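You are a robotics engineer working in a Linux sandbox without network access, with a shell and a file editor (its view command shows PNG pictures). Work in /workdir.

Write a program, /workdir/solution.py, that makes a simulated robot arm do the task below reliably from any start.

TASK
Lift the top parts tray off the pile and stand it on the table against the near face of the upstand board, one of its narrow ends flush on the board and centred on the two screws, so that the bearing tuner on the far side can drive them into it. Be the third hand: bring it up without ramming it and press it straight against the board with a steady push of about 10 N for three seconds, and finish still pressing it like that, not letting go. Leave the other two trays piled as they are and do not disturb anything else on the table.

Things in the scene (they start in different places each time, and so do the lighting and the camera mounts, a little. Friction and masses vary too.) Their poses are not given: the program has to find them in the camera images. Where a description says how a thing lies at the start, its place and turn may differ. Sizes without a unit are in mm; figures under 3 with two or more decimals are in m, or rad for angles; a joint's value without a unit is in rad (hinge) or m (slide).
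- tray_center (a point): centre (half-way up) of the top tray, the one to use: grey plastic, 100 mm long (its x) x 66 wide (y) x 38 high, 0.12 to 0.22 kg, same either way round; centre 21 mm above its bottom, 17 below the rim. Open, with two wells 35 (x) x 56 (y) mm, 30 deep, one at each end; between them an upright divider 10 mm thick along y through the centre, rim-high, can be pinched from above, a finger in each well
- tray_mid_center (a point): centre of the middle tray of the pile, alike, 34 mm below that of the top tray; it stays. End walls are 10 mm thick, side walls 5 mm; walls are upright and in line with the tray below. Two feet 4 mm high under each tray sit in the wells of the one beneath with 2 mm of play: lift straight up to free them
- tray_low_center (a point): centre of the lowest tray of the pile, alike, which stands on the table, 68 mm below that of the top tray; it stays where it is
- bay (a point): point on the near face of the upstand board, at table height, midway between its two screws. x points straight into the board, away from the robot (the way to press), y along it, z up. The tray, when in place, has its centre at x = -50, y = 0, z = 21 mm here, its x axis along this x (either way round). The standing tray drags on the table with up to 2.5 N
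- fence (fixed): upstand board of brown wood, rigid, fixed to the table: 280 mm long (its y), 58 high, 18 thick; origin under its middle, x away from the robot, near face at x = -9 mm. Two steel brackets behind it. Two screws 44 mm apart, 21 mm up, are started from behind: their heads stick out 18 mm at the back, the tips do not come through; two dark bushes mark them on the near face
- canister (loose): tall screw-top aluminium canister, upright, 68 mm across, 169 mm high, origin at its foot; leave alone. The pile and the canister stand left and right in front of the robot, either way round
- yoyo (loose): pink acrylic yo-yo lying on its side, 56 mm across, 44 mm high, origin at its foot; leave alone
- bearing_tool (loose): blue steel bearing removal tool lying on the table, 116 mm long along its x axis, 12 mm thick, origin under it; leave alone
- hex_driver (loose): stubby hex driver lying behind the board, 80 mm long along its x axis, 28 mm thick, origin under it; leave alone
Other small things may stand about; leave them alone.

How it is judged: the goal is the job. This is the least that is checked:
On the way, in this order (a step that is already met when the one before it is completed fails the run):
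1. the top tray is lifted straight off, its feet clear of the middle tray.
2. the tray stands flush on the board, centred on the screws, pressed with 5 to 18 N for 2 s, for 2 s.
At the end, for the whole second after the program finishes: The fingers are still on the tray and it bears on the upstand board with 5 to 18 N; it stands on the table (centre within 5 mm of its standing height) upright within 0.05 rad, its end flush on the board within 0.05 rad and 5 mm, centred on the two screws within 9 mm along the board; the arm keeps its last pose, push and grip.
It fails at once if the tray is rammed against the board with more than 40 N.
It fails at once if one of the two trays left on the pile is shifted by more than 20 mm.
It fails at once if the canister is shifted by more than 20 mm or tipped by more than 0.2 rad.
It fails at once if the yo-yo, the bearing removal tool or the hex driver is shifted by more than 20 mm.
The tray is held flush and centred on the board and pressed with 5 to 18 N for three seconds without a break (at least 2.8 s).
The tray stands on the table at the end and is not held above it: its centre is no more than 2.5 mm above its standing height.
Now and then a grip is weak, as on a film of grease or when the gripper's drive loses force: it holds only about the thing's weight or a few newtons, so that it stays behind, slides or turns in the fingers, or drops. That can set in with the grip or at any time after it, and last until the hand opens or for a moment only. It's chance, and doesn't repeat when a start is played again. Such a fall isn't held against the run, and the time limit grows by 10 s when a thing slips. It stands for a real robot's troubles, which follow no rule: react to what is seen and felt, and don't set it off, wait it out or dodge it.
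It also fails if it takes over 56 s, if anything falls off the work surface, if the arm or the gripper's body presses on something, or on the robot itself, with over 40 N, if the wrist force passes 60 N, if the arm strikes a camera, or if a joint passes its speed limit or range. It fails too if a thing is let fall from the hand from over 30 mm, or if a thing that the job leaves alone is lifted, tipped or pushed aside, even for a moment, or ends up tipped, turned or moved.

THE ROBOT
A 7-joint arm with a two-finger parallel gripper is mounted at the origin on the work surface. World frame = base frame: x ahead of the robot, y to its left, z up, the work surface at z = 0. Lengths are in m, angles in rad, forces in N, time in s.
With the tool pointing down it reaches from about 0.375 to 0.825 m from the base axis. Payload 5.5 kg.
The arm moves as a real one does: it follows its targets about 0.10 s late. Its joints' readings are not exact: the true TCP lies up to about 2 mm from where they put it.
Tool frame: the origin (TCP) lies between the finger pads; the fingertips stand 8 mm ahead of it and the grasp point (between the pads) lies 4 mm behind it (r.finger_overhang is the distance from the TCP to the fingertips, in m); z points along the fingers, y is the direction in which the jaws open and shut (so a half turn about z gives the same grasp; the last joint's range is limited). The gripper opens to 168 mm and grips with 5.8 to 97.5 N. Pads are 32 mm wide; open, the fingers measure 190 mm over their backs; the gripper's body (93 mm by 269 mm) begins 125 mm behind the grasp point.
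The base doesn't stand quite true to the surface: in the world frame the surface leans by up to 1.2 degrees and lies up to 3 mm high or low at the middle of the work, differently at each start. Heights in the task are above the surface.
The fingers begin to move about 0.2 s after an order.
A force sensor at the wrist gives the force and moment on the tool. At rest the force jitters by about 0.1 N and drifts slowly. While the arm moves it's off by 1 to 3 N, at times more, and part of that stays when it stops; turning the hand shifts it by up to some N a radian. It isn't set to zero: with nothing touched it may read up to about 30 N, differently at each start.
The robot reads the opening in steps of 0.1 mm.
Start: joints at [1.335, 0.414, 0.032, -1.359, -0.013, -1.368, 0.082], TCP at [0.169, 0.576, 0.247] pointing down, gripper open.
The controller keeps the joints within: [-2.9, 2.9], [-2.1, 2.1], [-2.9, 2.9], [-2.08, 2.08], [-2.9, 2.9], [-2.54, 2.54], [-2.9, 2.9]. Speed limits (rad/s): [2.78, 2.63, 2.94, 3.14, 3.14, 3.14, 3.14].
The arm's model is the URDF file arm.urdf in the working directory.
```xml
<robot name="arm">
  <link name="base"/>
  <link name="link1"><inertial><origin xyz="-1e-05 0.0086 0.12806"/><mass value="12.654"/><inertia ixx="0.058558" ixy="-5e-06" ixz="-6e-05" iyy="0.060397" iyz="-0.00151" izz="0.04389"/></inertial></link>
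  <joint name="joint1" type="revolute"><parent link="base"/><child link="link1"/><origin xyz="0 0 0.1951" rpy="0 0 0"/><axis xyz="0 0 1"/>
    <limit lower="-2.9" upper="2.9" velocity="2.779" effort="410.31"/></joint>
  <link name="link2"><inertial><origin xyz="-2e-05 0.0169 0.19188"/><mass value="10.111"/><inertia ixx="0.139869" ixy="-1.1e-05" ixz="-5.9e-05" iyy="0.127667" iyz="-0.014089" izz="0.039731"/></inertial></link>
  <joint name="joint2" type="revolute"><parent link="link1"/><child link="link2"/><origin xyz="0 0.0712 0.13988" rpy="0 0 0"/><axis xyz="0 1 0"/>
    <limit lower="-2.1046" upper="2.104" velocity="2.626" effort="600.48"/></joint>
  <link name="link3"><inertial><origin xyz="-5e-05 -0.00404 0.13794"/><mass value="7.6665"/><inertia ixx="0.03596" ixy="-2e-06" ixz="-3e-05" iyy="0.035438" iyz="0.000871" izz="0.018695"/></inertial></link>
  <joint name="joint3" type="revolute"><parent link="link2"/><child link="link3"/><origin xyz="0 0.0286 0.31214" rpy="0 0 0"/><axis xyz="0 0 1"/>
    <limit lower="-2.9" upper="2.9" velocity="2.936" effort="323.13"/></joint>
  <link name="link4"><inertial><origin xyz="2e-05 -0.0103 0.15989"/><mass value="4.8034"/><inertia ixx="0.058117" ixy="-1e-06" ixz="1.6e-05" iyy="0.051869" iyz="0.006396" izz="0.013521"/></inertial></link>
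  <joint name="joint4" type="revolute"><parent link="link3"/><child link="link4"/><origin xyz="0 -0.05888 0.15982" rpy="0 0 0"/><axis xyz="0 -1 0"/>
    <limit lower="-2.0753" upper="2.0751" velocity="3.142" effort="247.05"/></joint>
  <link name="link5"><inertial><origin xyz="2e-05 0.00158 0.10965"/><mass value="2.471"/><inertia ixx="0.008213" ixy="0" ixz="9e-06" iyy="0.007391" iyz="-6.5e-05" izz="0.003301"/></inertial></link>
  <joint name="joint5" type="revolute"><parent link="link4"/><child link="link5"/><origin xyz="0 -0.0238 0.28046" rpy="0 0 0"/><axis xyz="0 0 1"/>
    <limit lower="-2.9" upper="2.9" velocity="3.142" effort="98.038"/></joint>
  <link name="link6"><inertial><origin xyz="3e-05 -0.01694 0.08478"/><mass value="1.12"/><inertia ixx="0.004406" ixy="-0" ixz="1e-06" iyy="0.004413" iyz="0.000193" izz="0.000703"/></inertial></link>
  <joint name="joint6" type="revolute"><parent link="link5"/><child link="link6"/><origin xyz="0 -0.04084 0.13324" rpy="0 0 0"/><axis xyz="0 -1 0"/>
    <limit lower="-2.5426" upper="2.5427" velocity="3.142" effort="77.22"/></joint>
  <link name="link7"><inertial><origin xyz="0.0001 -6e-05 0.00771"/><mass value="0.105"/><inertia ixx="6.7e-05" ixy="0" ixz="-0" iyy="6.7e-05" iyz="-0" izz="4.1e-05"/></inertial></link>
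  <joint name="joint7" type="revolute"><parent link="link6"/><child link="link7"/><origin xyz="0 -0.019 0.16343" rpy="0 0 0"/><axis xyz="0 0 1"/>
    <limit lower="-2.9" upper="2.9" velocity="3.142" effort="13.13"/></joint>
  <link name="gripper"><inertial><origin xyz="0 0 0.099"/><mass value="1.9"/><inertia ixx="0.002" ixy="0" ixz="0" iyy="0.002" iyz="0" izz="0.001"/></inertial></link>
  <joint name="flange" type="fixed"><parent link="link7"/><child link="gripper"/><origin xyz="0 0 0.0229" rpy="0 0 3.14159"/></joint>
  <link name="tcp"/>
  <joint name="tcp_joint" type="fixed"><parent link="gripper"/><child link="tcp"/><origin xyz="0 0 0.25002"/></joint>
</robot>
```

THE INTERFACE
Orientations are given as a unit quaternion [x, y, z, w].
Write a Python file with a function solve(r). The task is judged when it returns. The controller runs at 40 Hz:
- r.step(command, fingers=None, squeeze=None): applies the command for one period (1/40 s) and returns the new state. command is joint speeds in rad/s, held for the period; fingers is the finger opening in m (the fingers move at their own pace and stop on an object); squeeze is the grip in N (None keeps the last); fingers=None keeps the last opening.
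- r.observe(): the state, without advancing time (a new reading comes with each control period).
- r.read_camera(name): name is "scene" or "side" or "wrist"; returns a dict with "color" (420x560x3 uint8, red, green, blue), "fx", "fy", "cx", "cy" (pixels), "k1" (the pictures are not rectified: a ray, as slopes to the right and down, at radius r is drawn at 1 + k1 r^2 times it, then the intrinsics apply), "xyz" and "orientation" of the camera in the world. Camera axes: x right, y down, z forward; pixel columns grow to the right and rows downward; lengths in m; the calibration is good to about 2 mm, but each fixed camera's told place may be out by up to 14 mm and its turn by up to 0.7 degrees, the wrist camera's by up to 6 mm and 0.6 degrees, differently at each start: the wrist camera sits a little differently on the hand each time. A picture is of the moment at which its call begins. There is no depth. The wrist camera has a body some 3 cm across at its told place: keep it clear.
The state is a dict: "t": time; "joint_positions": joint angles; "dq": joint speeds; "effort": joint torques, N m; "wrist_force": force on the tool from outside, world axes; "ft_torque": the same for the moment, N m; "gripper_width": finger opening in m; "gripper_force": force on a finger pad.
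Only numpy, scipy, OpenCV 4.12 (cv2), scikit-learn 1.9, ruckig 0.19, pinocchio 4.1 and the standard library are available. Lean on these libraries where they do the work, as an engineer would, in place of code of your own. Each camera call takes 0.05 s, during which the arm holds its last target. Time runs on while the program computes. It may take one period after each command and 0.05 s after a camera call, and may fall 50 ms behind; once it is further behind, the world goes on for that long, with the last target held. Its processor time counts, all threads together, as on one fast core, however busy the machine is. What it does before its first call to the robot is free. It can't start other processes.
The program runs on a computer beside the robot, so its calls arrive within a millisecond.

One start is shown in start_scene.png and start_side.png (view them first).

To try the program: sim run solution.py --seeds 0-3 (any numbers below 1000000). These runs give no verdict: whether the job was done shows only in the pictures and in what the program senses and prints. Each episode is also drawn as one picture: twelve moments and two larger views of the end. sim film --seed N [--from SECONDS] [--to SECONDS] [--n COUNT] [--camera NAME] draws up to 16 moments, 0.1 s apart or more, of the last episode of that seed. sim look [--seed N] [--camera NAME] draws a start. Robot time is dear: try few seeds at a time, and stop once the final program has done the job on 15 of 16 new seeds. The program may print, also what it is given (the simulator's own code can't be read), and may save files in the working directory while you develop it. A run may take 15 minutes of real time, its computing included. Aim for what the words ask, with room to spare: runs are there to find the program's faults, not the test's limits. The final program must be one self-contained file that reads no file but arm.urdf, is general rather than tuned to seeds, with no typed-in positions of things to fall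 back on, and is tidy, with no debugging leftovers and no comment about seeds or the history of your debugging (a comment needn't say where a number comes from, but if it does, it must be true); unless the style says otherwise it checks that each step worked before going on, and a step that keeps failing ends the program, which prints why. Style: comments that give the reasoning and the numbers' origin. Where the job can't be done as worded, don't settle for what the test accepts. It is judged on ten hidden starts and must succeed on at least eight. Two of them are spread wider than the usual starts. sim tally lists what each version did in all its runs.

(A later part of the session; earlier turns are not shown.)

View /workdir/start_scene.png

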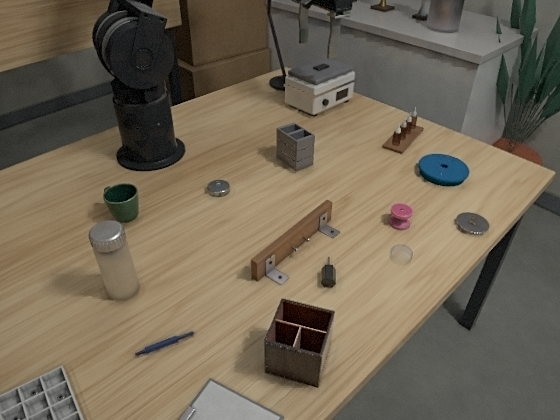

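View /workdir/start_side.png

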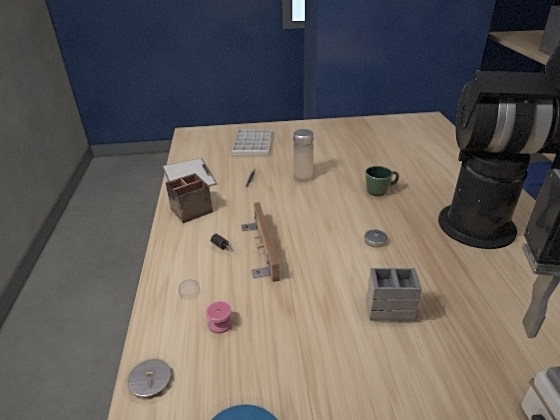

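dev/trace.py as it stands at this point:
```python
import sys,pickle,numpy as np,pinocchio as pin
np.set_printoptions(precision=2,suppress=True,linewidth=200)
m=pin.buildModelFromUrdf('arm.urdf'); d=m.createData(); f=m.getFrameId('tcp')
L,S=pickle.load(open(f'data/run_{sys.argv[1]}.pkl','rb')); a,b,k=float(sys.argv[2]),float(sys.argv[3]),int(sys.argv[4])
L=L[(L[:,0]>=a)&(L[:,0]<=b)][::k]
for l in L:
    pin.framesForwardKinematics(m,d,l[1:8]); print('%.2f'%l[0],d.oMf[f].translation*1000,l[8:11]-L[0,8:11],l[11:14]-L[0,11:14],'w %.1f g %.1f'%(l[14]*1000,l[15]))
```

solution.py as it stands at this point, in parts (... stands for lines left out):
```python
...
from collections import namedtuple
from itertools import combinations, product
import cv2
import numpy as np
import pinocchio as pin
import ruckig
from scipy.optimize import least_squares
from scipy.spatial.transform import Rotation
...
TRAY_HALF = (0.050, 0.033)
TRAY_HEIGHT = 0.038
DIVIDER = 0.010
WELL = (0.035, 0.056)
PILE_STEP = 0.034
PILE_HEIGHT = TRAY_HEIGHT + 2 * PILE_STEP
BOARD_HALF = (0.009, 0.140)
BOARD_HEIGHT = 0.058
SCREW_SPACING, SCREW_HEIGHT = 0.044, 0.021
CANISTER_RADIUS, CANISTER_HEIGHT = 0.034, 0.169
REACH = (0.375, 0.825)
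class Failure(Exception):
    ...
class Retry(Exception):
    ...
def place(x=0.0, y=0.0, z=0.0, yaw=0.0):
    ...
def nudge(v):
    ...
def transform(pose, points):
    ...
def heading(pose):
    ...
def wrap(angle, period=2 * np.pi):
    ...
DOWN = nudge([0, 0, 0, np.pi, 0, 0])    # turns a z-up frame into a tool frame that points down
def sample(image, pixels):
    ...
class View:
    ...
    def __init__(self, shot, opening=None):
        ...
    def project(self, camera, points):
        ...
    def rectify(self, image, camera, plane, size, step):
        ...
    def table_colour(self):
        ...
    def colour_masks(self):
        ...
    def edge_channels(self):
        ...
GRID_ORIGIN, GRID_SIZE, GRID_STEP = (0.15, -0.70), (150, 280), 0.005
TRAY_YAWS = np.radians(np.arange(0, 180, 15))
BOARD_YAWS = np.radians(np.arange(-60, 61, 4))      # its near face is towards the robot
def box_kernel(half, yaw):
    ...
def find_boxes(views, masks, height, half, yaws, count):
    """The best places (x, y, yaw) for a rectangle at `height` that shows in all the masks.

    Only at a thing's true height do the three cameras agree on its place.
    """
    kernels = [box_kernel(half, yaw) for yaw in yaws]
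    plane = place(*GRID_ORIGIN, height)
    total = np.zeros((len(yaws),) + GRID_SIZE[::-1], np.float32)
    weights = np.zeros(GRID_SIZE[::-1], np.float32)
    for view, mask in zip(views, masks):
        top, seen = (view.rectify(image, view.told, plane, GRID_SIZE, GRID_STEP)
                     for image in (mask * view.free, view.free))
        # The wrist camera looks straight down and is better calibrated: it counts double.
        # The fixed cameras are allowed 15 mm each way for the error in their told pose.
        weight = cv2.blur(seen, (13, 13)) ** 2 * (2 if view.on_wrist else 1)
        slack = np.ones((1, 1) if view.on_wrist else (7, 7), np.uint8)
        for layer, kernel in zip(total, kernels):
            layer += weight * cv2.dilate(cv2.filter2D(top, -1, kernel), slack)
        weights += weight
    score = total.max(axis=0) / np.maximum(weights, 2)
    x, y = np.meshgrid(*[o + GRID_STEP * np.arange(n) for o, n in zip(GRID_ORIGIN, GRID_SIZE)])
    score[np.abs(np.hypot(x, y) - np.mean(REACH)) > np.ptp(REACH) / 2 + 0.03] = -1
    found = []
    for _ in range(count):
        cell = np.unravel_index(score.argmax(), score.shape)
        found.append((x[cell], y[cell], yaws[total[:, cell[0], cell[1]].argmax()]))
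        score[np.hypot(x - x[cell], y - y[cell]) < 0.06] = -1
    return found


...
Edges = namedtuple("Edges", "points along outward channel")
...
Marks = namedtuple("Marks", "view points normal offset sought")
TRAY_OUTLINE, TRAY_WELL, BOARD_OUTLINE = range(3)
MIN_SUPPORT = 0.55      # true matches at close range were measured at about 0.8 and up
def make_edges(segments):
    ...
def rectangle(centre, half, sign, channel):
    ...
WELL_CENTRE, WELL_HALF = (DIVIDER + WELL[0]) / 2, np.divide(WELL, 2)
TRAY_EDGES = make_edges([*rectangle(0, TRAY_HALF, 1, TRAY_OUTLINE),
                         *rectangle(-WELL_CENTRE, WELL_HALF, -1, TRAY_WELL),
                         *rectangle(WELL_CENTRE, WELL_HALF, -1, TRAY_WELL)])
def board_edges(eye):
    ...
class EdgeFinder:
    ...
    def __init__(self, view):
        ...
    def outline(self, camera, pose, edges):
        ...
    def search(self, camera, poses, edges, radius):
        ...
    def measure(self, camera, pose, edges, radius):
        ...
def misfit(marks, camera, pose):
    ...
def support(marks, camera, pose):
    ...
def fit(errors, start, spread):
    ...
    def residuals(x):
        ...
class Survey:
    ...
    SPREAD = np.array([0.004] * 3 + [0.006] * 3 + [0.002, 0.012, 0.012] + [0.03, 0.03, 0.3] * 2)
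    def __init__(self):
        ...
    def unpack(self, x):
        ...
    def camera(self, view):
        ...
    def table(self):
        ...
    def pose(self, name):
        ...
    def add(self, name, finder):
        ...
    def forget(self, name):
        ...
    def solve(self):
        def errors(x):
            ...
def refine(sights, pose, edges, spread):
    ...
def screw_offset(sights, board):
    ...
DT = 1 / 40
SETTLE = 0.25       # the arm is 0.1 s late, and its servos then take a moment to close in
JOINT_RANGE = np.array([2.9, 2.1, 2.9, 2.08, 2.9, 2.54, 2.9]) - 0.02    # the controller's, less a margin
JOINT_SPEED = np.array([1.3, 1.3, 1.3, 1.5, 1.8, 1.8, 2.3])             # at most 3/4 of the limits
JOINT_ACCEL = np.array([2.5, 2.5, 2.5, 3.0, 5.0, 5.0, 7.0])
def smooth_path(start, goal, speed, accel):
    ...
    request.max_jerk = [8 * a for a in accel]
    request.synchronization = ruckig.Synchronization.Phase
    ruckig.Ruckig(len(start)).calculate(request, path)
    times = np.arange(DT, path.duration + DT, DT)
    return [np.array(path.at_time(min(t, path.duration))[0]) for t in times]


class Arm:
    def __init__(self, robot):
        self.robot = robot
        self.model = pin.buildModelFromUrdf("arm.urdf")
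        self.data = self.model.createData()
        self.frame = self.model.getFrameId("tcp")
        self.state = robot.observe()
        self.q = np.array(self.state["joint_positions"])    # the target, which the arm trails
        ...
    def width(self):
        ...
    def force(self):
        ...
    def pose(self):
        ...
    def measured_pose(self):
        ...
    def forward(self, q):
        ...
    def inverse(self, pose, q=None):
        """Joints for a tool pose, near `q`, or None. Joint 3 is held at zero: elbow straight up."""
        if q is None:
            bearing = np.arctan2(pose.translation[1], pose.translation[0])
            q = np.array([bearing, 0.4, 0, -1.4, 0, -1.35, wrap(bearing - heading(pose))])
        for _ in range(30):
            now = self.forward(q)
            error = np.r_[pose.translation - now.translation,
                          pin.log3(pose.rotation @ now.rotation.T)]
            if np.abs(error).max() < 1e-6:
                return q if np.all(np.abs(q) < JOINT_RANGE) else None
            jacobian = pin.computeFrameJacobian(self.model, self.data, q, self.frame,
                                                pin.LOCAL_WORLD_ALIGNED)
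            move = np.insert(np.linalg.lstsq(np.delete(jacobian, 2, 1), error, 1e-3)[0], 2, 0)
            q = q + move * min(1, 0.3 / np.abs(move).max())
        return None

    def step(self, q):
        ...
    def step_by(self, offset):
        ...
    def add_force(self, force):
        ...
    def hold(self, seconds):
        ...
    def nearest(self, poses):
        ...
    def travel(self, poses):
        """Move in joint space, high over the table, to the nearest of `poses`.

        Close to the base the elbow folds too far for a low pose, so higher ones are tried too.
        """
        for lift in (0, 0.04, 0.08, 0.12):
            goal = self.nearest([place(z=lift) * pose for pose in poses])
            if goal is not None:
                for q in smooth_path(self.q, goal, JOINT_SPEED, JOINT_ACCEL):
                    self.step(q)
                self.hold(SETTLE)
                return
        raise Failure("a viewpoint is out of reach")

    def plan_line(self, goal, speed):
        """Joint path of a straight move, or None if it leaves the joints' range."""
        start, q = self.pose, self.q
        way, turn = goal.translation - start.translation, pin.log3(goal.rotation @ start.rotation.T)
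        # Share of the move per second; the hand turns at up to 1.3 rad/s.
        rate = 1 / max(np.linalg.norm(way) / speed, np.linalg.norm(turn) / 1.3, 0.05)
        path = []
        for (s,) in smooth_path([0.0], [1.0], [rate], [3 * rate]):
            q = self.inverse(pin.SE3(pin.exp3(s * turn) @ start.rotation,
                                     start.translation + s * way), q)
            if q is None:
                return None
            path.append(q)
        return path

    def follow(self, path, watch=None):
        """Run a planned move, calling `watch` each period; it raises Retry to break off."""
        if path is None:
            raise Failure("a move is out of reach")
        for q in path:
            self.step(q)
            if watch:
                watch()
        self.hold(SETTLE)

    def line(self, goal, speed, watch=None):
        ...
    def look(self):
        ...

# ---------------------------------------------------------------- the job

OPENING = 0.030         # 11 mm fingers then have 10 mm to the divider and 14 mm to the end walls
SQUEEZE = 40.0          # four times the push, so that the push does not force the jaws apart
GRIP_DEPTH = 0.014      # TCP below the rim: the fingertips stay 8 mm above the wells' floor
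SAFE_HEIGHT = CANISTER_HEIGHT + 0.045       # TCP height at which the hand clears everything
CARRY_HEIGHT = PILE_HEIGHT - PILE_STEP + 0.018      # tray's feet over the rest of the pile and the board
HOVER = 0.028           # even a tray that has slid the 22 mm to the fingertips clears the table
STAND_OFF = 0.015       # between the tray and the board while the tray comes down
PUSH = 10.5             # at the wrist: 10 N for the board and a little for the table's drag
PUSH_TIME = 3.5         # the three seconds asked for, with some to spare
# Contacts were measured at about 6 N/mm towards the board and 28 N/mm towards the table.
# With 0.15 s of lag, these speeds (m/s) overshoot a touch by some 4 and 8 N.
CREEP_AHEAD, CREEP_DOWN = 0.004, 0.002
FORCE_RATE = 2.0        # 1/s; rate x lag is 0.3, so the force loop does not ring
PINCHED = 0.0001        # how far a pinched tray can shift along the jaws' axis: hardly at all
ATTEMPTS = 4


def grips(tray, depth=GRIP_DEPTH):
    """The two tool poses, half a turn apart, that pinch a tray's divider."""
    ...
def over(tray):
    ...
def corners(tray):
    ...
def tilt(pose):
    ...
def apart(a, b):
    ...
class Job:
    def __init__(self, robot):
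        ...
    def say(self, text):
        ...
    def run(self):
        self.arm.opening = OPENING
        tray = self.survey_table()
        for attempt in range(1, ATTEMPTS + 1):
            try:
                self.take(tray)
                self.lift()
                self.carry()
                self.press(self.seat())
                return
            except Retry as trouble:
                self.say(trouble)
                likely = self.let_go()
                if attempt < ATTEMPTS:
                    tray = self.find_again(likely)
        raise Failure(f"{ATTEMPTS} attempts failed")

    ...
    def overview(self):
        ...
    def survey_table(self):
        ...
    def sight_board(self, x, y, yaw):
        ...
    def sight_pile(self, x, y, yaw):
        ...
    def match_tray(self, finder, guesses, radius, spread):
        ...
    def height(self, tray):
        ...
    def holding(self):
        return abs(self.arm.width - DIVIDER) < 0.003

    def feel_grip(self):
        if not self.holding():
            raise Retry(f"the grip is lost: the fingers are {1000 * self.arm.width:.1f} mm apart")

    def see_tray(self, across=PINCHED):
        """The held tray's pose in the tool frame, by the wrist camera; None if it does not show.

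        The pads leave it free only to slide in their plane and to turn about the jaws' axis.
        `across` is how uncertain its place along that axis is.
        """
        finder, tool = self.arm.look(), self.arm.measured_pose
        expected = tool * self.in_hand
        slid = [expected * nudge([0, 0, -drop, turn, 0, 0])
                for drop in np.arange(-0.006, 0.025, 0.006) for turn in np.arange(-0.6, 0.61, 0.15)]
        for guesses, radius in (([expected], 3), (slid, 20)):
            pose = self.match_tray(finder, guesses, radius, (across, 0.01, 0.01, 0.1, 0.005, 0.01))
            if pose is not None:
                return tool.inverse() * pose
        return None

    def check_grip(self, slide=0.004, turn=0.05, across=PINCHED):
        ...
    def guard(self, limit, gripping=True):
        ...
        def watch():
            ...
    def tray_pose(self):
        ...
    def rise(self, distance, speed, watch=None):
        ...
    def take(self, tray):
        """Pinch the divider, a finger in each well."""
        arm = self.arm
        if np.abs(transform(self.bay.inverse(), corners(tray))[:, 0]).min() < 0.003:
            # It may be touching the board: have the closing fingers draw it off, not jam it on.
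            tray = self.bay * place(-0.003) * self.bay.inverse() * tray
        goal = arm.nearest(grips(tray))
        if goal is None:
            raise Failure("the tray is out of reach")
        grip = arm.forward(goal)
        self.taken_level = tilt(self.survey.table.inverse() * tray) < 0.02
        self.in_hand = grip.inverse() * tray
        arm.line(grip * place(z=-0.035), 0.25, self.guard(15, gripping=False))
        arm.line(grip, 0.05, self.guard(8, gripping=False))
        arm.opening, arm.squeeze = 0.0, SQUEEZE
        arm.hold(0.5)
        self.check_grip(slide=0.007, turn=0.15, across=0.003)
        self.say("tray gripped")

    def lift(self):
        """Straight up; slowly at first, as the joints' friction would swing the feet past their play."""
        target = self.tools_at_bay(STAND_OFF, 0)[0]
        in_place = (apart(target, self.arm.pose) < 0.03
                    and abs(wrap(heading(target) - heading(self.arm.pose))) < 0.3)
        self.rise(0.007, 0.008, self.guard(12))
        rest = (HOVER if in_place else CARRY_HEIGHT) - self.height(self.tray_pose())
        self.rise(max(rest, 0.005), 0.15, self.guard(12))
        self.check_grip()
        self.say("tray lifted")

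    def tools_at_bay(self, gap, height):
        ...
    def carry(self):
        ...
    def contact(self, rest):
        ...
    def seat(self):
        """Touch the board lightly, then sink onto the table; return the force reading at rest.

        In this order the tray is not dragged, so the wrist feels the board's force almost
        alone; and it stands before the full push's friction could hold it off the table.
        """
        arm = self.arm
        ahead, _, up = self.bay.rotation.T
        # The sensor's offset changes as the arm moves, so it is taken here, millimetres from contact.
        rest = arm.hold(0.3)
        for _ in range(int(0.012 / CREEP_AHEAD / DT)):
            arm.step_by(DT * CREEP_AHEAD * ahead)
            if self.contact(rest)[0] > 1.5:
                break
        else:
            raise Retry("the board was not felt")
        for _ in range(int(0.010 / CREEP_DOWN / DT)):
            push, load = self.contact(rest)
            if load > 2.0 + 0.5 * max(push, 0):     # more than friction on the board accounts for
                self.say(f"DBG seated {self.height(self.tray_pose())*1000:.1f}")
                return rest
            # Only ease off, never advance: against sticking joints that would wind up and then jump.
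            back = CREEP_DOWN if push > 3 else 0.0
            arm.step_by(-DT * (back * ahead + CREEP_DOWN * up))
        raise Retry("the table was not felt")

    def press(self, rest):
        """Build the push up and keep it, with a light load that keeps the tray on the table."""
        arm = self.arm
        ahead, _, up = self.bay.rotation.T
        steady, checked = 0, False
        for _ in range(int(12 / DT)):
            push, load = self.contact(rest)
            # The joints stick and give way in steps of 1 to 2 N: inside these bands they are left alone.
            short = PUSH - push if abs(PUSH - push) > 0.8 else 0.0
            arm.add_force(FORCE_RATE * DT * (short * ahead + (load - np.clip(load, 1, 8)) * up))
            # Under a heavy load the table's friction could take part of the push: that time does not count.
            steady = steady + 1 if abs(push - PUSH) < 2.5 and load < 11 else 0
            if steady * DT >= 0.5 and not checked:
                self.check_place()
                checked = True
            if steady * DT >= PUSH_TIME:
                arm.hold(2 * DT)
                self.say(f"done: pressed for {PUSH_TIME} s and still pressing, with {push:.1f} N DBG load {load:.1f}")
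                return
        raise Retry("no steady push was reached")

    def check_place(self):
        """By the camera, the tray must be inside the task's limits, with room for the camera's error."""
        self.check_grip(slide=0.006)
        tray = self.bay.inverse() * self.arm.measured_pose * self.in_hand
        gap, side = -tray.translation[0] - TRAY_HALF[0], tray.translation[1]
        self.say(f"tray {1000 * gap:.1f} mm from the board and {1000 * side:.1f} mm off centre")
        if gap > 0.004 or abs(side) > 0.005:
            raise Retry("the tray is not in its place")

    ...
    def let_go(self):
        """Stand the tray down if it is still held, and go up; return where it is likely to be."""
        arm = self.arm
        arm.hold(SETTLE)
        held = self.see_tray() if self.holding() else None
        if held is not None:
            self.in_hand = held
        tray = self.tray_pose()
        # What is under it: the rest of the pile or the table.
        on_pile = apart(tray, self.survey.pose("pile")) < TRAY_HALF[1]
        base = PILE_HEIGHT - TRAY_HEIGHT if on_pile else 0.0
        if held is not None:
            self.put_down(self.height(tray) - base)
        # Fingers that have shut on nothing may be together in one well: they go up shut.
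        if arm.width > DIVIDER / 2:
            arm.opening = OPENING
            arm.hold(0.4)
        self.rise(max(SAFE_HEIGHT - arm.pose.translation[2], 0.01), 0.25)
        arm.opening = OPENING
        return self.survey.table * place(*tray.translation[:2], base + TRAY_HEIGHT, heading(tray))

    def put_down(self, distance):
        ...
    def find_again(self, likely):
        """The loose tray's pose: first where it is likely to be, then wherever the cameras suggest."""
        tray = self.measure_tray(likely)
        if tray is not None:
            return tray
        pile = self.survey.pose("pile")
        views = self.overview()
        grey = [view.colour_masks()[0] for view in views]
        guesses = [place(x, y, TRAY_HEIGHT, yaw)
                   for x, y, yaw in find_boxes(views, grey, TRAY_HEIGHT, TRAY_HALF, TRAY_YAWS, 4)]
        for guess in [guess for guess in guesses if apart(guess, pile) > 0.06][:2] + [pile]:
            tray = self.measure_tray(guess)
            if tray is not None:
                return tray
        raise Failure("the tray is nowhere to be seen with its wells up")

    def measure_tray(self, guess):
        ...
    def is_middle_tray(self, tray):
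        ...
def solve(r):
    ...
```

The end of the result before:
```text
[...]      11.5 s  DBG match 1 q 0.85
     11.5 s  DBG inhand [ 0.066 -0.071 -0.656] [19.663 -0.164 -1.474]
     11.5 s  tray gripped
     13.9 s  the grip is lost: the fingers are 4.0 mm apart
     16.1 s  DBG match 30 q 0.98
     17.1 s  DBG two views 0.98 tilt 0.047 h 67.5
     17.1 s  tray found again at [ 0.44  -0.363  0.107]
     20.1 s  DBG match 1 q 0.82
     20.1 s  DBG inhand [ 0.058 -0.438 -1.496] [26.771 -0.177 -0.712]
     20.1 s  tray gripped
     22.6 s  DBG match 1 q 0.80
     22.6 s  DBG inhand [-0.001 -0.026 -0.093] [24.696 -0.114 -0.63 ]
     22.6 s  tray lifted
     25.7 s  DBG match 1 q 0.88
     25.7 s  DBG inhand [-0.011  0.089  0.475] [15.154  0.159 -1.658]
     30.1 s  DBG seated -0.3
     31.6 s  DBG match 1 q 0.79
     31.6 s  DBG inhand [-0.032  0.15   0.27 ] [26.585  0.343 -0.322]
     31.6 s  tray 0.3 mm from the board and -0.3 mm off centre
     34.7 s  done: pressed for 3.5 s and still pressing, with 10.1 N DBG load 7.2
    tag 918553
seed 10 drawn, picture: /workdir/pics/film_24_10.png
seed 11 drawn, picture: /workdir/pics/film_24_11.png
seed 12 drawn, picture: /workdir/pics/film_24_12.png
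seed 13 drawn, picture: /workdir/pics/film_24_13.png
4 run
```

```bash
cd /workdir; python3 dev/trace.py 295775 33 42 6; python3 - <<'E'
exec(open('solution.py').read())
class R:
    def observe(s): return {'joint_positions':np.zeros(7)}
a=Arm(R())
for z in (0.02,0.06,0.106,0.214):
    for t in (0,-0.15,-0.3,0.15):
        ok=[r for r in np.arange(0.25,0.95,0.005) if a.inverse(place(r,0,z)*nudge([0,0,0,0,t,0])*place(yaw=1.5)*DOWN) is not None]
        print(z,t,round(min(ok),3),round(max(ok),3),len(ok))
E
```

View /workdir/pics/film_24_11.png

```text
33.01 [544.88  -6.2   30.13] [0. 0. 0.] [0. 0. 0.] w 9.9 g 40.0
33.16 [544.84  -6.28  29.94] [-1.34  0.23  0.24] [0.09 0.46 0.04] w 9.8 g 40.0
33.31 [544.85  -6.31  29.75] [-0.09 -0.26  0.06] [-0.01  0.07  0.01] w 9.9 g 40.0
33.46 [544.84  -6.34  29.61] [ 1.05 -0.5  -0.11] [-0.09 -0.31 -0.03] w 9.9 g 40.0
33.61 [544.68  -6.38  29.36] [ 1.16 -0.47 -0.78] [-0.1  -0.31 -0.03] w 9.9 g 40.0
33.76 [544.53  -6.37  29.08] [ 1.76 -0.54 -0.06] [-0.1  -0.3  -0.04] w 9.9 g 40.0
33.91 [544.88  -6.38  28.83] [-1.29 -0.29  0.34] [-0.02  0.39  0.01] w 9.8 g 40.0
34.06 [544.96  -6.35  28.58] [-4.75  0.28  1.23] [0.13 1.43 0.07] w 9.8 g 40.0
34.21 [544.93  -6.34  28.5 ] [-6.86  0.52  1.92] [0.16 1.97 0.07] w 9.8 g 40.0
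34.36 [544.94  -6.32  28.37] [-7.05  1.    1.62] [0.27 1.98 0.09] w 9.8 g 40.0
34.51 [544.92  -6.33  28.08] [-5.96  0.55  1.27] [0.25 1.72 0.09] w 9.8 g 40.0
34.66 [544.93  -6.29  27.85] [-5.21  0.45  1.16] [0.19 1.48 0.07] w 9.8 g 40.0
34.81 [544.89  -6.29  27.56] [-3.85  0.04  1.03] [0.17 1.25 0.06] w 9.8 g 40.0
34.96 [544.9   -6.32  27.32] [-3.13 -0.09  1.16] [0.13 1.04 0.05] w 9.8 g 40.0
35.11 [544.96  -6.31  26.9 ] [-1.76 -0.06 16.07] [0.09 0.71 0.06] w 9.9 g 40.0
35.26 [544.94  -6.31  26.9 ] [-3.34  0.08 18.43] [0.14 1.27 0.05] w 9.8 g 40.0
35.41 [544.97  -6.29  26.91] [-3.72  0.49 18.67] [0.13 1.28 0.05] w 9.8 g 40.0
35.56 [544.94  -6.31  26.88] [-5.35  0.54 20.27] [0.16 1.74 0.04] w 9.8 g 40.0
35.71 [544.93  -6.31  26.88] [-7.19  0.3  21.6 ] [0.17 2.2  0.03] w 9.8 g 40.0
35.86 [544.97  -6.32  26.91] [-7.26  1.99 21.59] [0.59 2.29 0.03] w 9.8 g 40.0
36.01 [544.94  -6.3   26.88] [-7.48  1.83 21.61] [0.59 2.29 0.03] w 9.8 g 40.0
36.16 [544.99  -6.33  26.89] [-8.97  2.33 22.88] [0.61 2.73 0.02] w 9.8 g 40.0
36.31 [544.96  -6.31  26.89] [-9.28  2.94 23.03] [0.85 2.77 0.02] w 9.8 g 40.0
36.46 [544.98  -6.32  26.9 ] [-9.49  3.58 22.95] [1.03 2.82 0.02] w 9.8 g 40.0
36.61 [544.96  -6.33  26.89] [-9.15  3.73 23.01] [1.02 2.82 0.02] w 9.8 g 40.0
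36.76 [544.96  -6.32  26.9 ] [-9.2   3.65 22.96] [1.03 2.81 0.02] w 9.8 g 40.0
36.91 [544.96  -6.32  26.89] [-9.48  4.74 22.85] [1.34 2.89 0.03] w 9.8 g 40.0
37.06 [544.96  -6.33  26.9 ] [-9.63  5.27 22.68] [1.45 2.9  0.02] w 9.8 g 40.0
37.21 [544.98  -6.31  26.89] [-9.62  5.11 22.77] [1.45 2.9  0.02] w 9.8 g 40.0
37.36 [544.99  -6.33  26.9 ] [-9.67  5.19 22.76] [1.45 2.9  0.03] w 9.8 g 40.0
37.51 [544.96  -6.35  26.89] [-9.89  6.26 22.52] [1.78 2.96 0.03] w 9.8 g 40.0
37.66 [544.97  -6.35  26.91] [-11.16   6.11  19.88] [1.77 3.37 0.04] w 9.8 g 40.0
37.81 [544.98  -6.33  26.9 ] [-11.31   6.05  19.71] [1.77 3.37 0.03] w 9.8 g 40.0
37.96 [545.02  -6.34  26.92] [-11.68   6.16  19.95] [1.77 3.37 0.03] w 9.8 g 40.0
38.11 [544.97  -6.34  26.91] [-11.53   6.19  19.8 ] [1.77 3.37 0.04] w 9.8 g 40.0
38.26 [544.97  -6.35  26.9 ] [-12.78   5.57  17.61] [1.63 3.72 0.04] w 9.8 g 40.0
38.41 [544.99  -6.37  26.92] [-12.64   5.53  17.34] [1.63 3.73 0.04] w 9.8 g 40.0
38.56 [544.97  -6.37  26.91] [-12.67   5.54  17.43] [1.63 3.73 0.04] w 9.8 g 40.0
38.71 [544.99  -6.35  26.93] [-12.26   5.08  13.18] [1.51 3.61 0.05] w 9.8 g 40.0
38.86 [544.99  -6.36  26.91] [-11.83   4.57   8.77] [1.38 3.5  0.05] w 9.8 g 40.0
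39.01 [544.98  -6.36  26.92] [-11.76   4.81   9.09] [1.37 3.5  0.05] w 9.8 g 40.0
39.16 [544.98  -6.34  26.93] [-11.81   4.61   8.99] [1.37 3.5  0.05] w 9.8 g 40.0
39.31 [544.98  -6.35  26.92] [-11.69   4.44   9.21] [1.38 3.5  0.06] w 9.8 g 40.0
39.46 [544.98  -6.34  26.93] [-11.7    4.69   9.1 ] [1.37 3.5  0.06] w 9.8 g 40.0
39.61 [544.98  -6.33  26.92] [-11.62   4.63   8.88] [1.38 3.5  0.05] w 9.8 g 40.0
39.76 [545.    -6.33  26.93] [-11.88   4.58   8.84] [1.37 3.5  0.05] w 9.8 g 40.0
39.91 [544.99  -6.35  26.93] [-11.71   4.87   9.03] [1.37 3.51 0.05] w 9.8 g 40.0
40.06 [544.97  -6.35  26.92] [-11.76   4.55   9.02] [1.38 3.5  0.05] w 9.8 g 40.0
40.21 [545.01  -6.34  26.93] [-11.73   4.46   8.9 ] [1.38 3.5  0.06] w 9.8 g 40.0
40.36 [544.99  -6.35  26.92] [-11.89   4.49   9.14] [1.38 3.5  0.06] w 9.8 g 40.0
40.51 [545.    -6.34  26.93] [-11.84   4.63   8.87] [1.38 3.5  0.05] w 9.8 g 40.0
40.66 [545.    -6.35  26.92] [-11.98   4.45   8.97] [1.38 3.5  0.06] w 9.8 g 40.0
40.81 [544.98  -6.33  26.92] [-11.82   4.28   8.85] [1.37 3.5  0.05] w 9.8 g 40.0
40.96 [544.98  -6.37  26.92] [-11.53   4.62   9.03] [1.37 3.5  0.05] w 9.8 g 40.0
41.11 [545.    -6.33  26.93] [-11.89   4.73   8.87] [1.37 3.49 0.05] w 9.8 g 40.0
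41.26 [544.99  -6.35  26.93] [-9.96  4.51  7.13] [1.35 3.03 0.06] w 9.8 g 40.0
41.41 [544.98  -6.37  26.93] [-9.96  4.49  7.31] [1.34 3.04 0.06] w 9.8 g 40.0
41.56 [544.96  -6.34  26.91] [-10.22   4.51   7.2 ] [1.34 3.03 0.06] w 9.8 g 40.0
41.71 [544.98  -6.35  26.92] [-10.23   4.51   7.57] [1.34 3.04 0.06] w 9.8 g 40.0
41.91 [544.99  -6.36  26.93] [-10.28   4.36   7.38] [1.35 3.03 0.06] w 9.8 g 40.0
0.02 0 0.445 0.875 87
0.02 -0.15 0.515 0.94 86
0.02 -0.3 0.585 0.945 73
0.02 0.15 0.38 0.81 87
0.06 0 0.435 0.87 88
0.06 -0.15 0.5 0.935 88
0.06 -0.3 0.575 0.945 75
0.06 0.15 0.37 0.805 88
0.106 0 0.415 0.86 90
0.106 -0.15 0.485 0.925 89
0.106 -0.3 0.555 0.945 79
0.106 0.15 0.35 0.795 90
0.214 0 0.34 0.825 98
0.214 -0.15 0.41 0.895 98
0.214 -0.3 0.49 0.945 92
0.214 0.15 0.275 0.765 99
```

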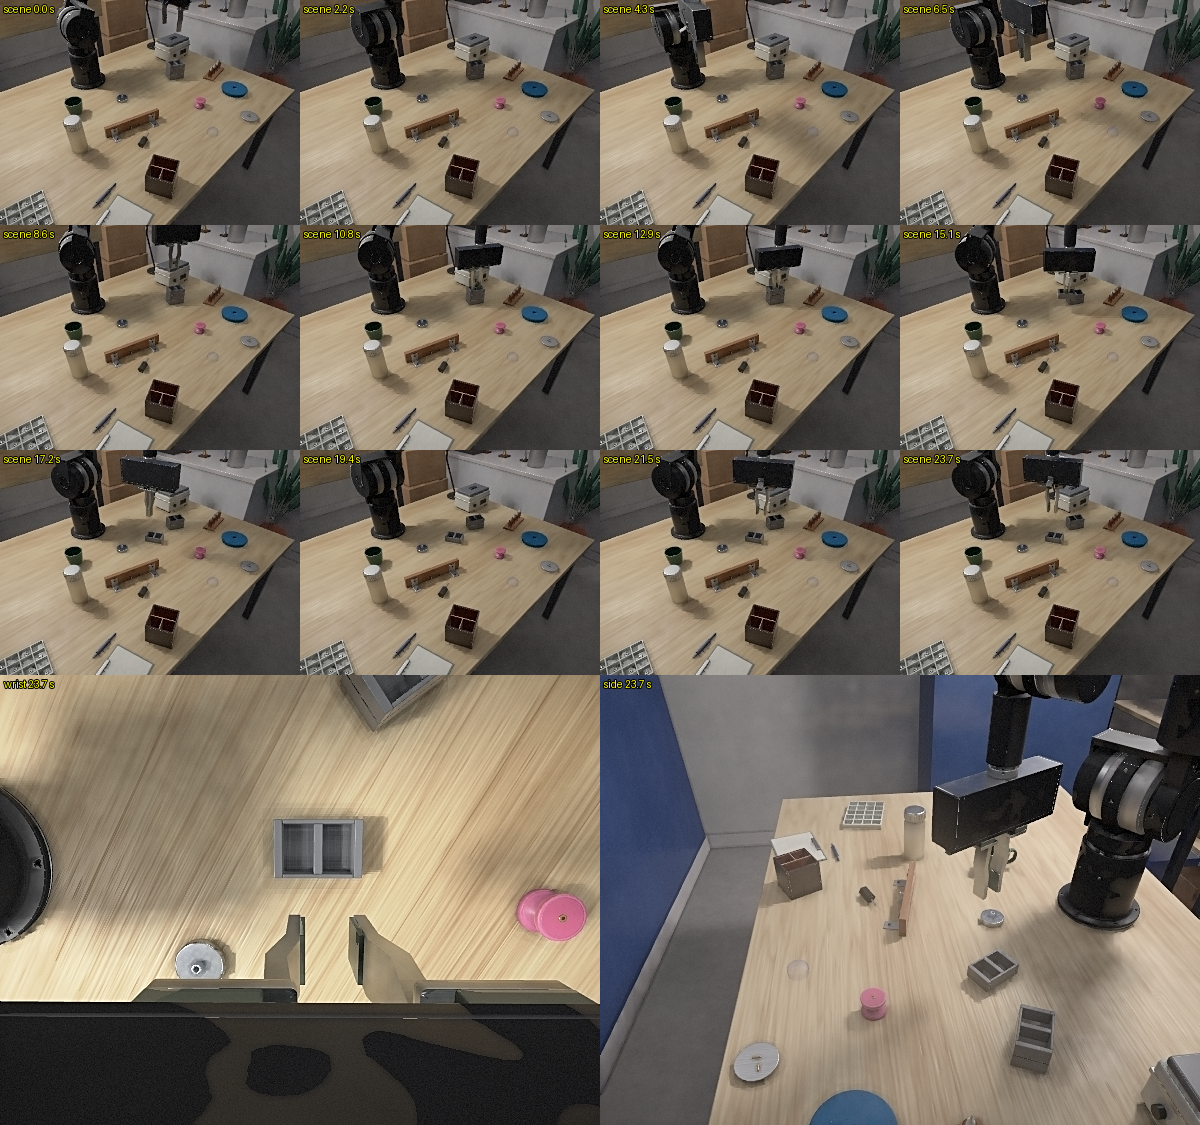

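```bash
cd /workdir; python3 - <<'E'
exec(open('solution.py').read())
np.set_printoptions(precision=2,suppress=True)
class R:
    def observe(s): return {'joint_positions':np.zeros(7)}
a=Arm(R())
for z in (0.02,0.106):
  for q3 in (-1.5,-1.2,-.9,-.6,-.3,0,.3,.6,.9,1.2,1.5):
    q=np.array([-q3*.6,.6,q3,-1.6,q3*.4,-1,0]); last=None
    for r in np.arange(0.6,0.2,-0.005):
        q=a.inverse(place(r,0,z)*DOWN,q)
        if q is None: break
        last=(r,q)
    if last:
        a.forward(last[1]); print(z,q3,round(last[0],3),last[1],'elbow',a.data.oMi[4].translation)
E
```

```text
0.02 -1.5 0.32 [ 0.87  1.33 -1.5  -2.05  1.39 -1.4  -1.15] elbow [0.21 0.4  0.5 ]
0.02 -1.2 0.325 [ 0.92  0.93 -1.2  -2.06  1.09 -1.   -0.88] elbow [0.15 0.32 0.66]
0.02 -0.9 0.35 [ 0.8   0.66 -0.9  -2.05  0.74 -0.79 -0.55] elbow [0.13 0.23 0.74]
0.02 -0.6 0.38 [ 0.6   0.51 -0.6  -2.05  0.43 -0.71 -0.28] elbow [0.14 0.15 0.76]
0.02 -0.3 0.415 [ 0.35  0.43 -0.3  -2.05  0.19 -0.69 -0.07] elbow [0.15 0.1  0.77]
0.02 0 0.445 [ 0.1   0.38  0.   -2.06 -0.   -0.7   0.1 ] elbow [0.17 0.06 0.77]
0.02 0.3 0.48 [-0.15  0.38  0.3  -2.06 -0.16 -0.73  0.25] elbow [0.19 0.01 0.77]
0.02 0.6 0.515 [-0.39  0.41  0.6  -2.05 -0.32 -0.78  0.4 ] elbow [ 0.22 -0.04  0.76]
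0.02 0.9 0.54 [-0.62  0.46  0.9  -2.06 -0.48 -0.85  0.56] elbow [ 0.24 -0.09  0.74]
0.02 1.2 0.565 [-0.81  0.57  1.2  -2.05 -0.66 -0.97  0.74] elbow [ 0.26 -0.17  0.7 ]
0.02 1.5 0.58 [-0.97  0.78  1.5  -2.06 -0.86 -1.19  0.92] elbow [ 0.29 -0.25  0.63]
0.106 -1.5 0.285 [ 1.06  0.95 -1.5  -2.06  1.03 -1.24 -0.88] elbow [0.09 0.35 0.66]
0.106 -1.2 0.305 [ 1.11  0.56 -1.2  -2.05  0.64 -0.97 -0.43] elbow [0.02 0.22 0.76]
0.106 -0.9 0.33 [ 0.94  0.35 -0.9  -2.05  0.35 -0.9  -0.16] elbow [0.02 0.13 0.79]
0.106 -0.6 0.355 [ 0.67  0.25 -0.6  -2.06  0.18 -0.89 -0.03] elbow [0.03 0.09 0.8 ]
0.106 -0.3 0.385 [ 0.38  0.21 -0.3  -2.05  0.08 -0.89  0.04] elbow [0.06 0.07 0.8 ]
0.106 0 0.415 [ 0.1   0.19  0.   -2.05 -0.   -0.9   0.1 ] elbow [0.08 0.05 0.8 ]
0.106 0.3 0.445 [-0.16  0.18  0.3  -2.05 -0.07 -0.91  0.17] elbow [0.11 0.03 0.8 ]
0.106 0.6 0.475 [-0.42  0.2   0.6  -2.05 -0.14 -0.93  0.26] elbow [ 0.13 -0.    0.79]
0.106 0.9 0.5 [-0.65  0.22  0.9  -2.06 -0.21 -0.96  0.36] elbow [ 0.16 -0.04  0.79]
0.106 1.2 0.525 [-0.86  0.29  1.2  -2.05 -0.33 -1.    0.5 ] elbow [ 0.18 -0.09  0.77]
0.106 1.5 0.545 [-1.04  0.44  1.5  -2.05 -0.5  -1.11  0.69] elbow [ 0.21 -0.17  0.74]
```

```bash
cd /workdir; python3 - <<'E'
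s=open('solution.py').read()
def rep(a,b):
    global s
    assert s.count(a)==1,(s.count(a),a); s=s.replace(a,b)
def between(a,b,new):
    global s
    i=s.index(a); j=s.index(b,i); s=s[:i]+new+s[j:]
rep('''class Arm:
''','''def elbow_swing(pose):
    """The angle to give the spare joint 3 for a tool pose.

    With joint 3 at zero the elbow's limit keeps the wrist 0.46 m from the shoulder. By the
    URDF, each -0.3 rad brings it some 30 mm closer; this eases in a little ahead of need.
    """
    wrist = pose.act(np.array([0, 0, -0.436]))      # joint 6 and joint 2's height, from the URDF
    closeness = np.clip((0.49 - np.linalg.norm(wrist - [0, 0, 0.335])) / 0.13, 0, 1)
    return -1.2 * closeness ** 2 * (3 - 2 * closeness)


class Arm:
''')
between('''        """Joints for a tool pose''',"        for _ in range(30):",'''        """Joints for a tool pose, near `q`; None if it is out of reach."""
        swing = elbow_swing(pose)
        if q is None:
            bearing = np.arctan2(pose.translation[1], pose.translation[0])
            q = [bearing - 0.8 * swing, 0.4, 0, -1.6, -0.5 * swing, -1.1, wrap(bearing - heading(pose))]
        q = np.r_[q[:2], swing, q[3:]]
''')
between("        start, q = self.pose, self.q\n","    def follow(",'''        start = self.pose
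        way, turn = goal.translation - start.translation, pin.log3(goal.rotation @ start.rotation.T)
        # Share of the move per second; the hand turns at up to 1.3 rad/s.
        rate = 1 / max(np.linalg.norm(way) / speed, np.linalg.norm(turn) / 1.3, 0.05)
        accel = 3 * rate
        for _ in range(5):
            path = [self.q]
            for (s,) in smooth_path([0.0], [1.0], [rate], [accel]):
                path.append(self.inverse(pin.SE3(pin.exp3(s * turn) @ start.rotation,
                                                 start.translation + s * way), path[-1]))
                if path[-1] is None:
                    return None
            # Near the base the elbow's swing can ask too much of a joint: then go slower.
            excess = np.max(np.abs(np.diff(path, axis=0)) / DT / JOINT_SPEED)
            if excess <= 1:
                return path[1:]
            rate, accel = rate / (1.1 * excess), accel / (1.1 * excess) ** 2
        return None

''')
between('''        """Move in joint space''',"    def plan_line",'''        """Move in joint space, high over the table, to the nearest of `poses`."""
        goal = self.nearest(poses)
        if goal is None:
            raise Failure("a viewpoint is out of reach")
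        self.follow(smooth_path(self.q, goal, JOINT_SPEED, JOINT_ACCEL))

''')
rep("np.ptp(REACH) / 2 + 0.03","np.ptp(REACH) / 2 + 0.05")
between("CARRY_HEIGHT =","STAND_OFF =",'''HOVER = 0.026           # even a tray that has slid the 22 mm to the fingertips clears what is under it
CARRY_HEIGHT = PILE_HEIGHT - PILE_STEP + HOVER      # over the rest of the pile, and so over the board
''')
between("# Contacts were measured","FORCE_RATE",'''# Contacts were measured at about 6 N/mm towards the board and 30 to 50 N/mm towards the table.
# With 0.1 s of lag, these speeds (m/s) overshoot a touch by about 2.5 and 6 N.
CREEP_AHEAD, CREEP_DOWN = 0.004, 0.0012
''')
between("        for _ in range(int(0.010 / CREEP_DOWN / DT)):","    def check_place(",'''        # The survey's height is good to 2 mm: creep over that stretch only.
        while (height := self.height(self.tray_pose())) > -0.005:
            push, load = self.contact(rest)
            if load > 1.5 + 0.6 * max(push, 0):     # more than friction on the board accounts for
                self.say(f"DBG seated {self.height(self.tray_pose())*1000:.1f}")
                return rest
            sink = 3 * CREEP_DOWN if height > 0.002 else CREEP_DOWN
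            # Only ease off, never advance: against sticking joints that would wind up and then jump.
            arm.step_by(-DT * sink * (up + (push > 4) * ahead))
        raise Retry("the table was not felt")

    def press(self, rest):
        """Build the push up and keep it, with the table bearing about the tray's own weight.

        Under a heavier load the table's friction could take much of the push off the board
        without the wrist showing it, so such time does not count.
        """
        arm = self.arm
        ahead, _, up = self.bay.rotation.T
        steady, checked = 0, False
        for _ in range(int(12 / DT)):
            push, load = self.contact(rest)
            # The joints stick and give way in steps of some N: inside these bands they are left
            # alone. The big joints took an order of 60 N upwards to come loose, hence the 25 N/s.
            harder = FORCE_RATE * (PUSH - push) if abs(PUSH - push) > 0.8 else 0.0
            lighter = FORCE_RATE * (load - np.clip(load, 1.5, 4.5)) + 25 * (load > 4.5)
            arm.add_force(DT * (harder * ahead + lighter * up))
            steady = steady + 1 if abs(push - PUSH) < 2.5 and load < 5.5 else 0
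            if steady * DT >= 0.5 and not checked:
                self.check_place()
                checked = True
            if steady * DT >= PUSH_TIME:
                arm.hold(2 * DT)
                self.say(f"done: pressed for {PUSH_TIME} s and still pressing, with {push:.1f} N DBG load {load:.1f}")
                return
        raise Retry("no steady push was reached")

''')
rep('''        self.say("tray gripped")''','''        self.check_squeeze()
        self.say("tray gripped")''')
rep('''        self.say("tray lifted")''','''        self.check_squeeze()
        self.say("tray lifted")''')
rep('''    def see_tray(''','''    def check_squeeze(self):
        """Do not set off with a grip that is felt to be weak."""
        force = self.arm.state["gripper_force"]
        if force < SQUEEZE / 2:
            raise Retry(f"the grip is weak: {force:.0f} N")

    def see_tray(''')
rep('''        arm.opening = OPENING
        return self.survey.table * place''','''        arm.opening = OPENING
        if held is None and not on_pile and apart(tray, self.bay) > 0.08:
            return None     # lost on the way: it has flown on and bounced
        return self.survey.table * place''')
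rep("return where it is likely to be.","return its likely pose, if any.")
rep('''        tray = self.measure_tray(likely)
        if tray is not None:
            return tray
''','''        if likely is not None and (tray := self.measure_tray(likely)) is not None:
            return tray
''')
rep('''            tray = self.measure_tray(guess)
            if tray is not None:
''','''            if (tray := self.measure_tray(guess)) is not None:
''')
open('solution.py','w').write(s)
exec(s)
np.set_printoptions(precision=2,suppress=True)
class R:
    def observe(s): return {'joint_positions':np.zeros(7)}
a=Arm(R())
for z in (0.02,0.09,0.12,0.214,0.28):
    for yaw in (0,1.5,-1.5):
        ok=[r for r in np.arange(0.15,0.95,0.005) if a.inverse(place(r,0,z,yaw)*DOWN) is not None]
        print(z,yaw,round(min(ok),3),round(max(ok),3),len(ok),round((max(ok)-min(ok))/.005)+1)
E
(cat solution.py dev/rec.py dev/slip.py; echo "WHEN=[(3.4,.4)]") > dev/run.py; sim run dev/run.py --seeds 11-12 | grep -v "DBG match";  cat solution.py dev/rec.py > dev/run.py; sim run dev/run.py --seeds 4-5| grep -v "DBG match"
```

```text
0.02 0 0.325 0.875 111 111
0.02 1.5 0.325 0.875 111 111
0.02 -1.5 0.325 0.875 111 111
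0.09 0 0.31 0.865 112 112
0.09 1.5 0.31 0.865 112 112
0.09 -1.5 0.31 0.865 112 112
0.12 0 0.305 0.855 111 111
0.12 1.5 0.305 0.855 111 111
0.12 -1.5 0.305 0.855 111 111
0.214 0 0.285 0.825 109 109
0.214 1.5 0.285 0.825 109 109
0.214 -1.5 0.285 0.825 109 109
0.28 0 0.225 0.8 116 116
0.28 1.5 0.225 0.8 116 116
0.28 -1.5 0.225 0.8 116 116
seed 11: stopped at 15.56 s: the force at the wrist passed 60 N (15.56 s, 0.24 s of it while the program computed)
  peaks (forces smoothed over 0.04 s; joint_speed as a share of its limit): {'wrist_N': 60.35, 'joint_speed': 0.73}
  printed:
      8.8 s  pile at [0.349 0.431 0.099], bay at [ 0.517 -0.071 -0.001], views agree to 0.23 px
      8.8 s  DBG [ -3.855  -2.886  -5.587   2.134  -4.748   0.196  -2.13  -13.111   1.732] screws 0.0 [('board', 138, 140), ('board', 136, 140), ('pile', 133, 138), ('pile', 138, 138)]
    EMULATE (3.4, 0.4) at 15.2
     11.9 s  DBG inhand [ 1.353  0.03  -0.655] [-21.204   0.005   0.251]
     11.9 s  tray gripped
     14.4 s  DBG inhand [ 0.018  0.169 -4.979] [-14.415   0.039  -0.305]
     14.4 s  the tray has slipped by 5 mm and 0.01 rad
seed 12: ran (44.86 s, 0.46 s of it while the program computed)
  peaks (forces smoothed over 0.04 s; joint_speed as a share of its limit): {'wrist_N': 23.4, 'joint_speed': 0.73}
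  printed:
      8.5 s  pile at [ 0.392 -0.246  0.107], bay at [ 0.595 -0.016  0.001], views agree to 0.20 px
      8.5 s  DBG [  0.279   1.426   0.964   0.198   1.173  -0.704   0.831 -13.367 -12.856] screws 0.0005000000000000004 [('board', 139, 140), ('board', 138, 140), ('pile', 138, 138), ('pile', 138, 138)]
    EMULATE (3.4, 0.4) at 14.9
     11.6 s  DBG inhand [ 0.746  0.487 -0.161] [12.392 -0.125 -0.869]
     11.6 s  tray gripped
     14.1 s  DBG inhand [ 0.004 -0.008 -0.177] [15.725 -0.224 -0.693]
     14.1 s  tray lifted
     15.3 s  the grip is lost: the fingers are 6.7 mm apart
     21.7 s  DBG two views 0.97 tilt 0.040 h -0.4
     21.7 s  tray found again at [ 0.491 -0.13   0.041]
     25.1 s  DBG inhand [-0.759  0.749 -1.794] [-19.094  -0.025   1.081]
     25.1 s  tray gripped
     28.0 s  DBG inhand [-0.002  0.047 -0.133] [-9.594  0.238  0.773]
     28.0 s  tray lifted
     30.5 s  DBG inhand [-0.002 -0.149  0.891] [-14.649   0.302   0.79 ]
     35.4 s  DBG seated -0.0
     40.3 s  DBG inhand [-0.002 -0.104  0.467] [-16.806   0.29    1.576]
     40.3 s  tray -0.5 mm from the board and -0.1 mm off centre
     43.4 s  done: pressed for 3.5 s and still pressing, with 10.7 N DBG load 0.1
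    tag 295775
seed 11 drawn, picture: /workdir/pics/film_26_11.png
seed 12 drawn, picture: /workdir/pics/film_26_12.png
2 run
seed 4: ran (28.59 s, 0.27 s of it while the program computed)
  peaks (forces smoothed over 0.04 s; joint_speed as a share of its limit): {'wrist_N': 11.69, 'joint_speed': 0.73}
  printed:
      8.5 s  pile at [ 0.522 -0.302  0.11 ], bay at [ 0.673 -0.03   0.001], views agree to 0.24 px
      8.5 s  DBG [-0.277  2.52  -6.226  0.814 -0.158 -1.211  1.796 -2.786 17.345] screws 0.0 [('board', 137, 140), ('board', 139, 140), ('pile', 131, 138), ('pile', 138, 138)]
     11.6 s  DBG inhand [-0.91  -0.079 -1.399] [-16.773  -0.342   4.76 ]
     11.6 s  tray gripped
     14.2 s  DBG inhand [-0.003 -0.043  0.13 ] [-13.447  -0.139   4.079]
     14.2 s  tray lifted
     17.1 s  DBG inhand [ 0.021 -0.311  0.69 ] [-24.105  -0.72    6.234]
     21.5 s  DBG seated -0.3
     24.0 s  DBG inhand [-0.006  0.185 -0.17 ] [-7.478 -0.241  2.664]
     24.0 s  tray 1.5 mm from the board and 0.5 mm off centre
     27.1 s  done: pressed for 3.5 s and still pressing, with 12.0 N DBG load 4.0
    tag 749084
seed 5: ran (29.82 s, 0.28 s of it while the program computed)
  peaks (forces smoothed over 0.04 s; joint_speed as a share of its limit): {'wrist_N': 16.32, 'joint_speed': 0.73}
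  printed:
      8.5 s  pile at [0.37  0.204 0.108], bay at [0.66  0.114 0.   ], views agree to 0.27 px
      8.5 s  DBG [-1.996  3.951 -4.133 -2.986 -2.219  0.934  0.077  5.27   4.882] screws 0.0 [('board', 135, 140), ('board', 138, 140), ('pile', 118, 138), ('pile', 138, 138)]
     11.6 s  DBG inhand [-0.173 -0.459 -0.777] [11.201  0.05  -3.385]
     11.6 s  tray gripped
     14.2 s  DBG inhand [-0.285 -0.047 -0.307] [-10.79   -0.306  -2.732]
     14.2 s  tray lifted
     16.9 s  DBG inhand [-0.262 -0.37   3.043] [23.085 -0.589 -1.893]
     20.2 s  DBG seated 1.1
     25.3 s  DBG inhand [ 0.338 -0.056  1.146] [28.58  -0.734  0.475]
     25.3 s  tray 0.8 mm from the board and 0.3 mm off centre
     28.4 s  done: pressed for 3.5 s and still pressing, with 11.1 N DBG load 1.6
    tag 487410
seed 4 drawn, picture: /workdir/pics/film_28_4.png
seed 5 drawn, picture: /workdir/pics/film_28_5.png
2 run
```

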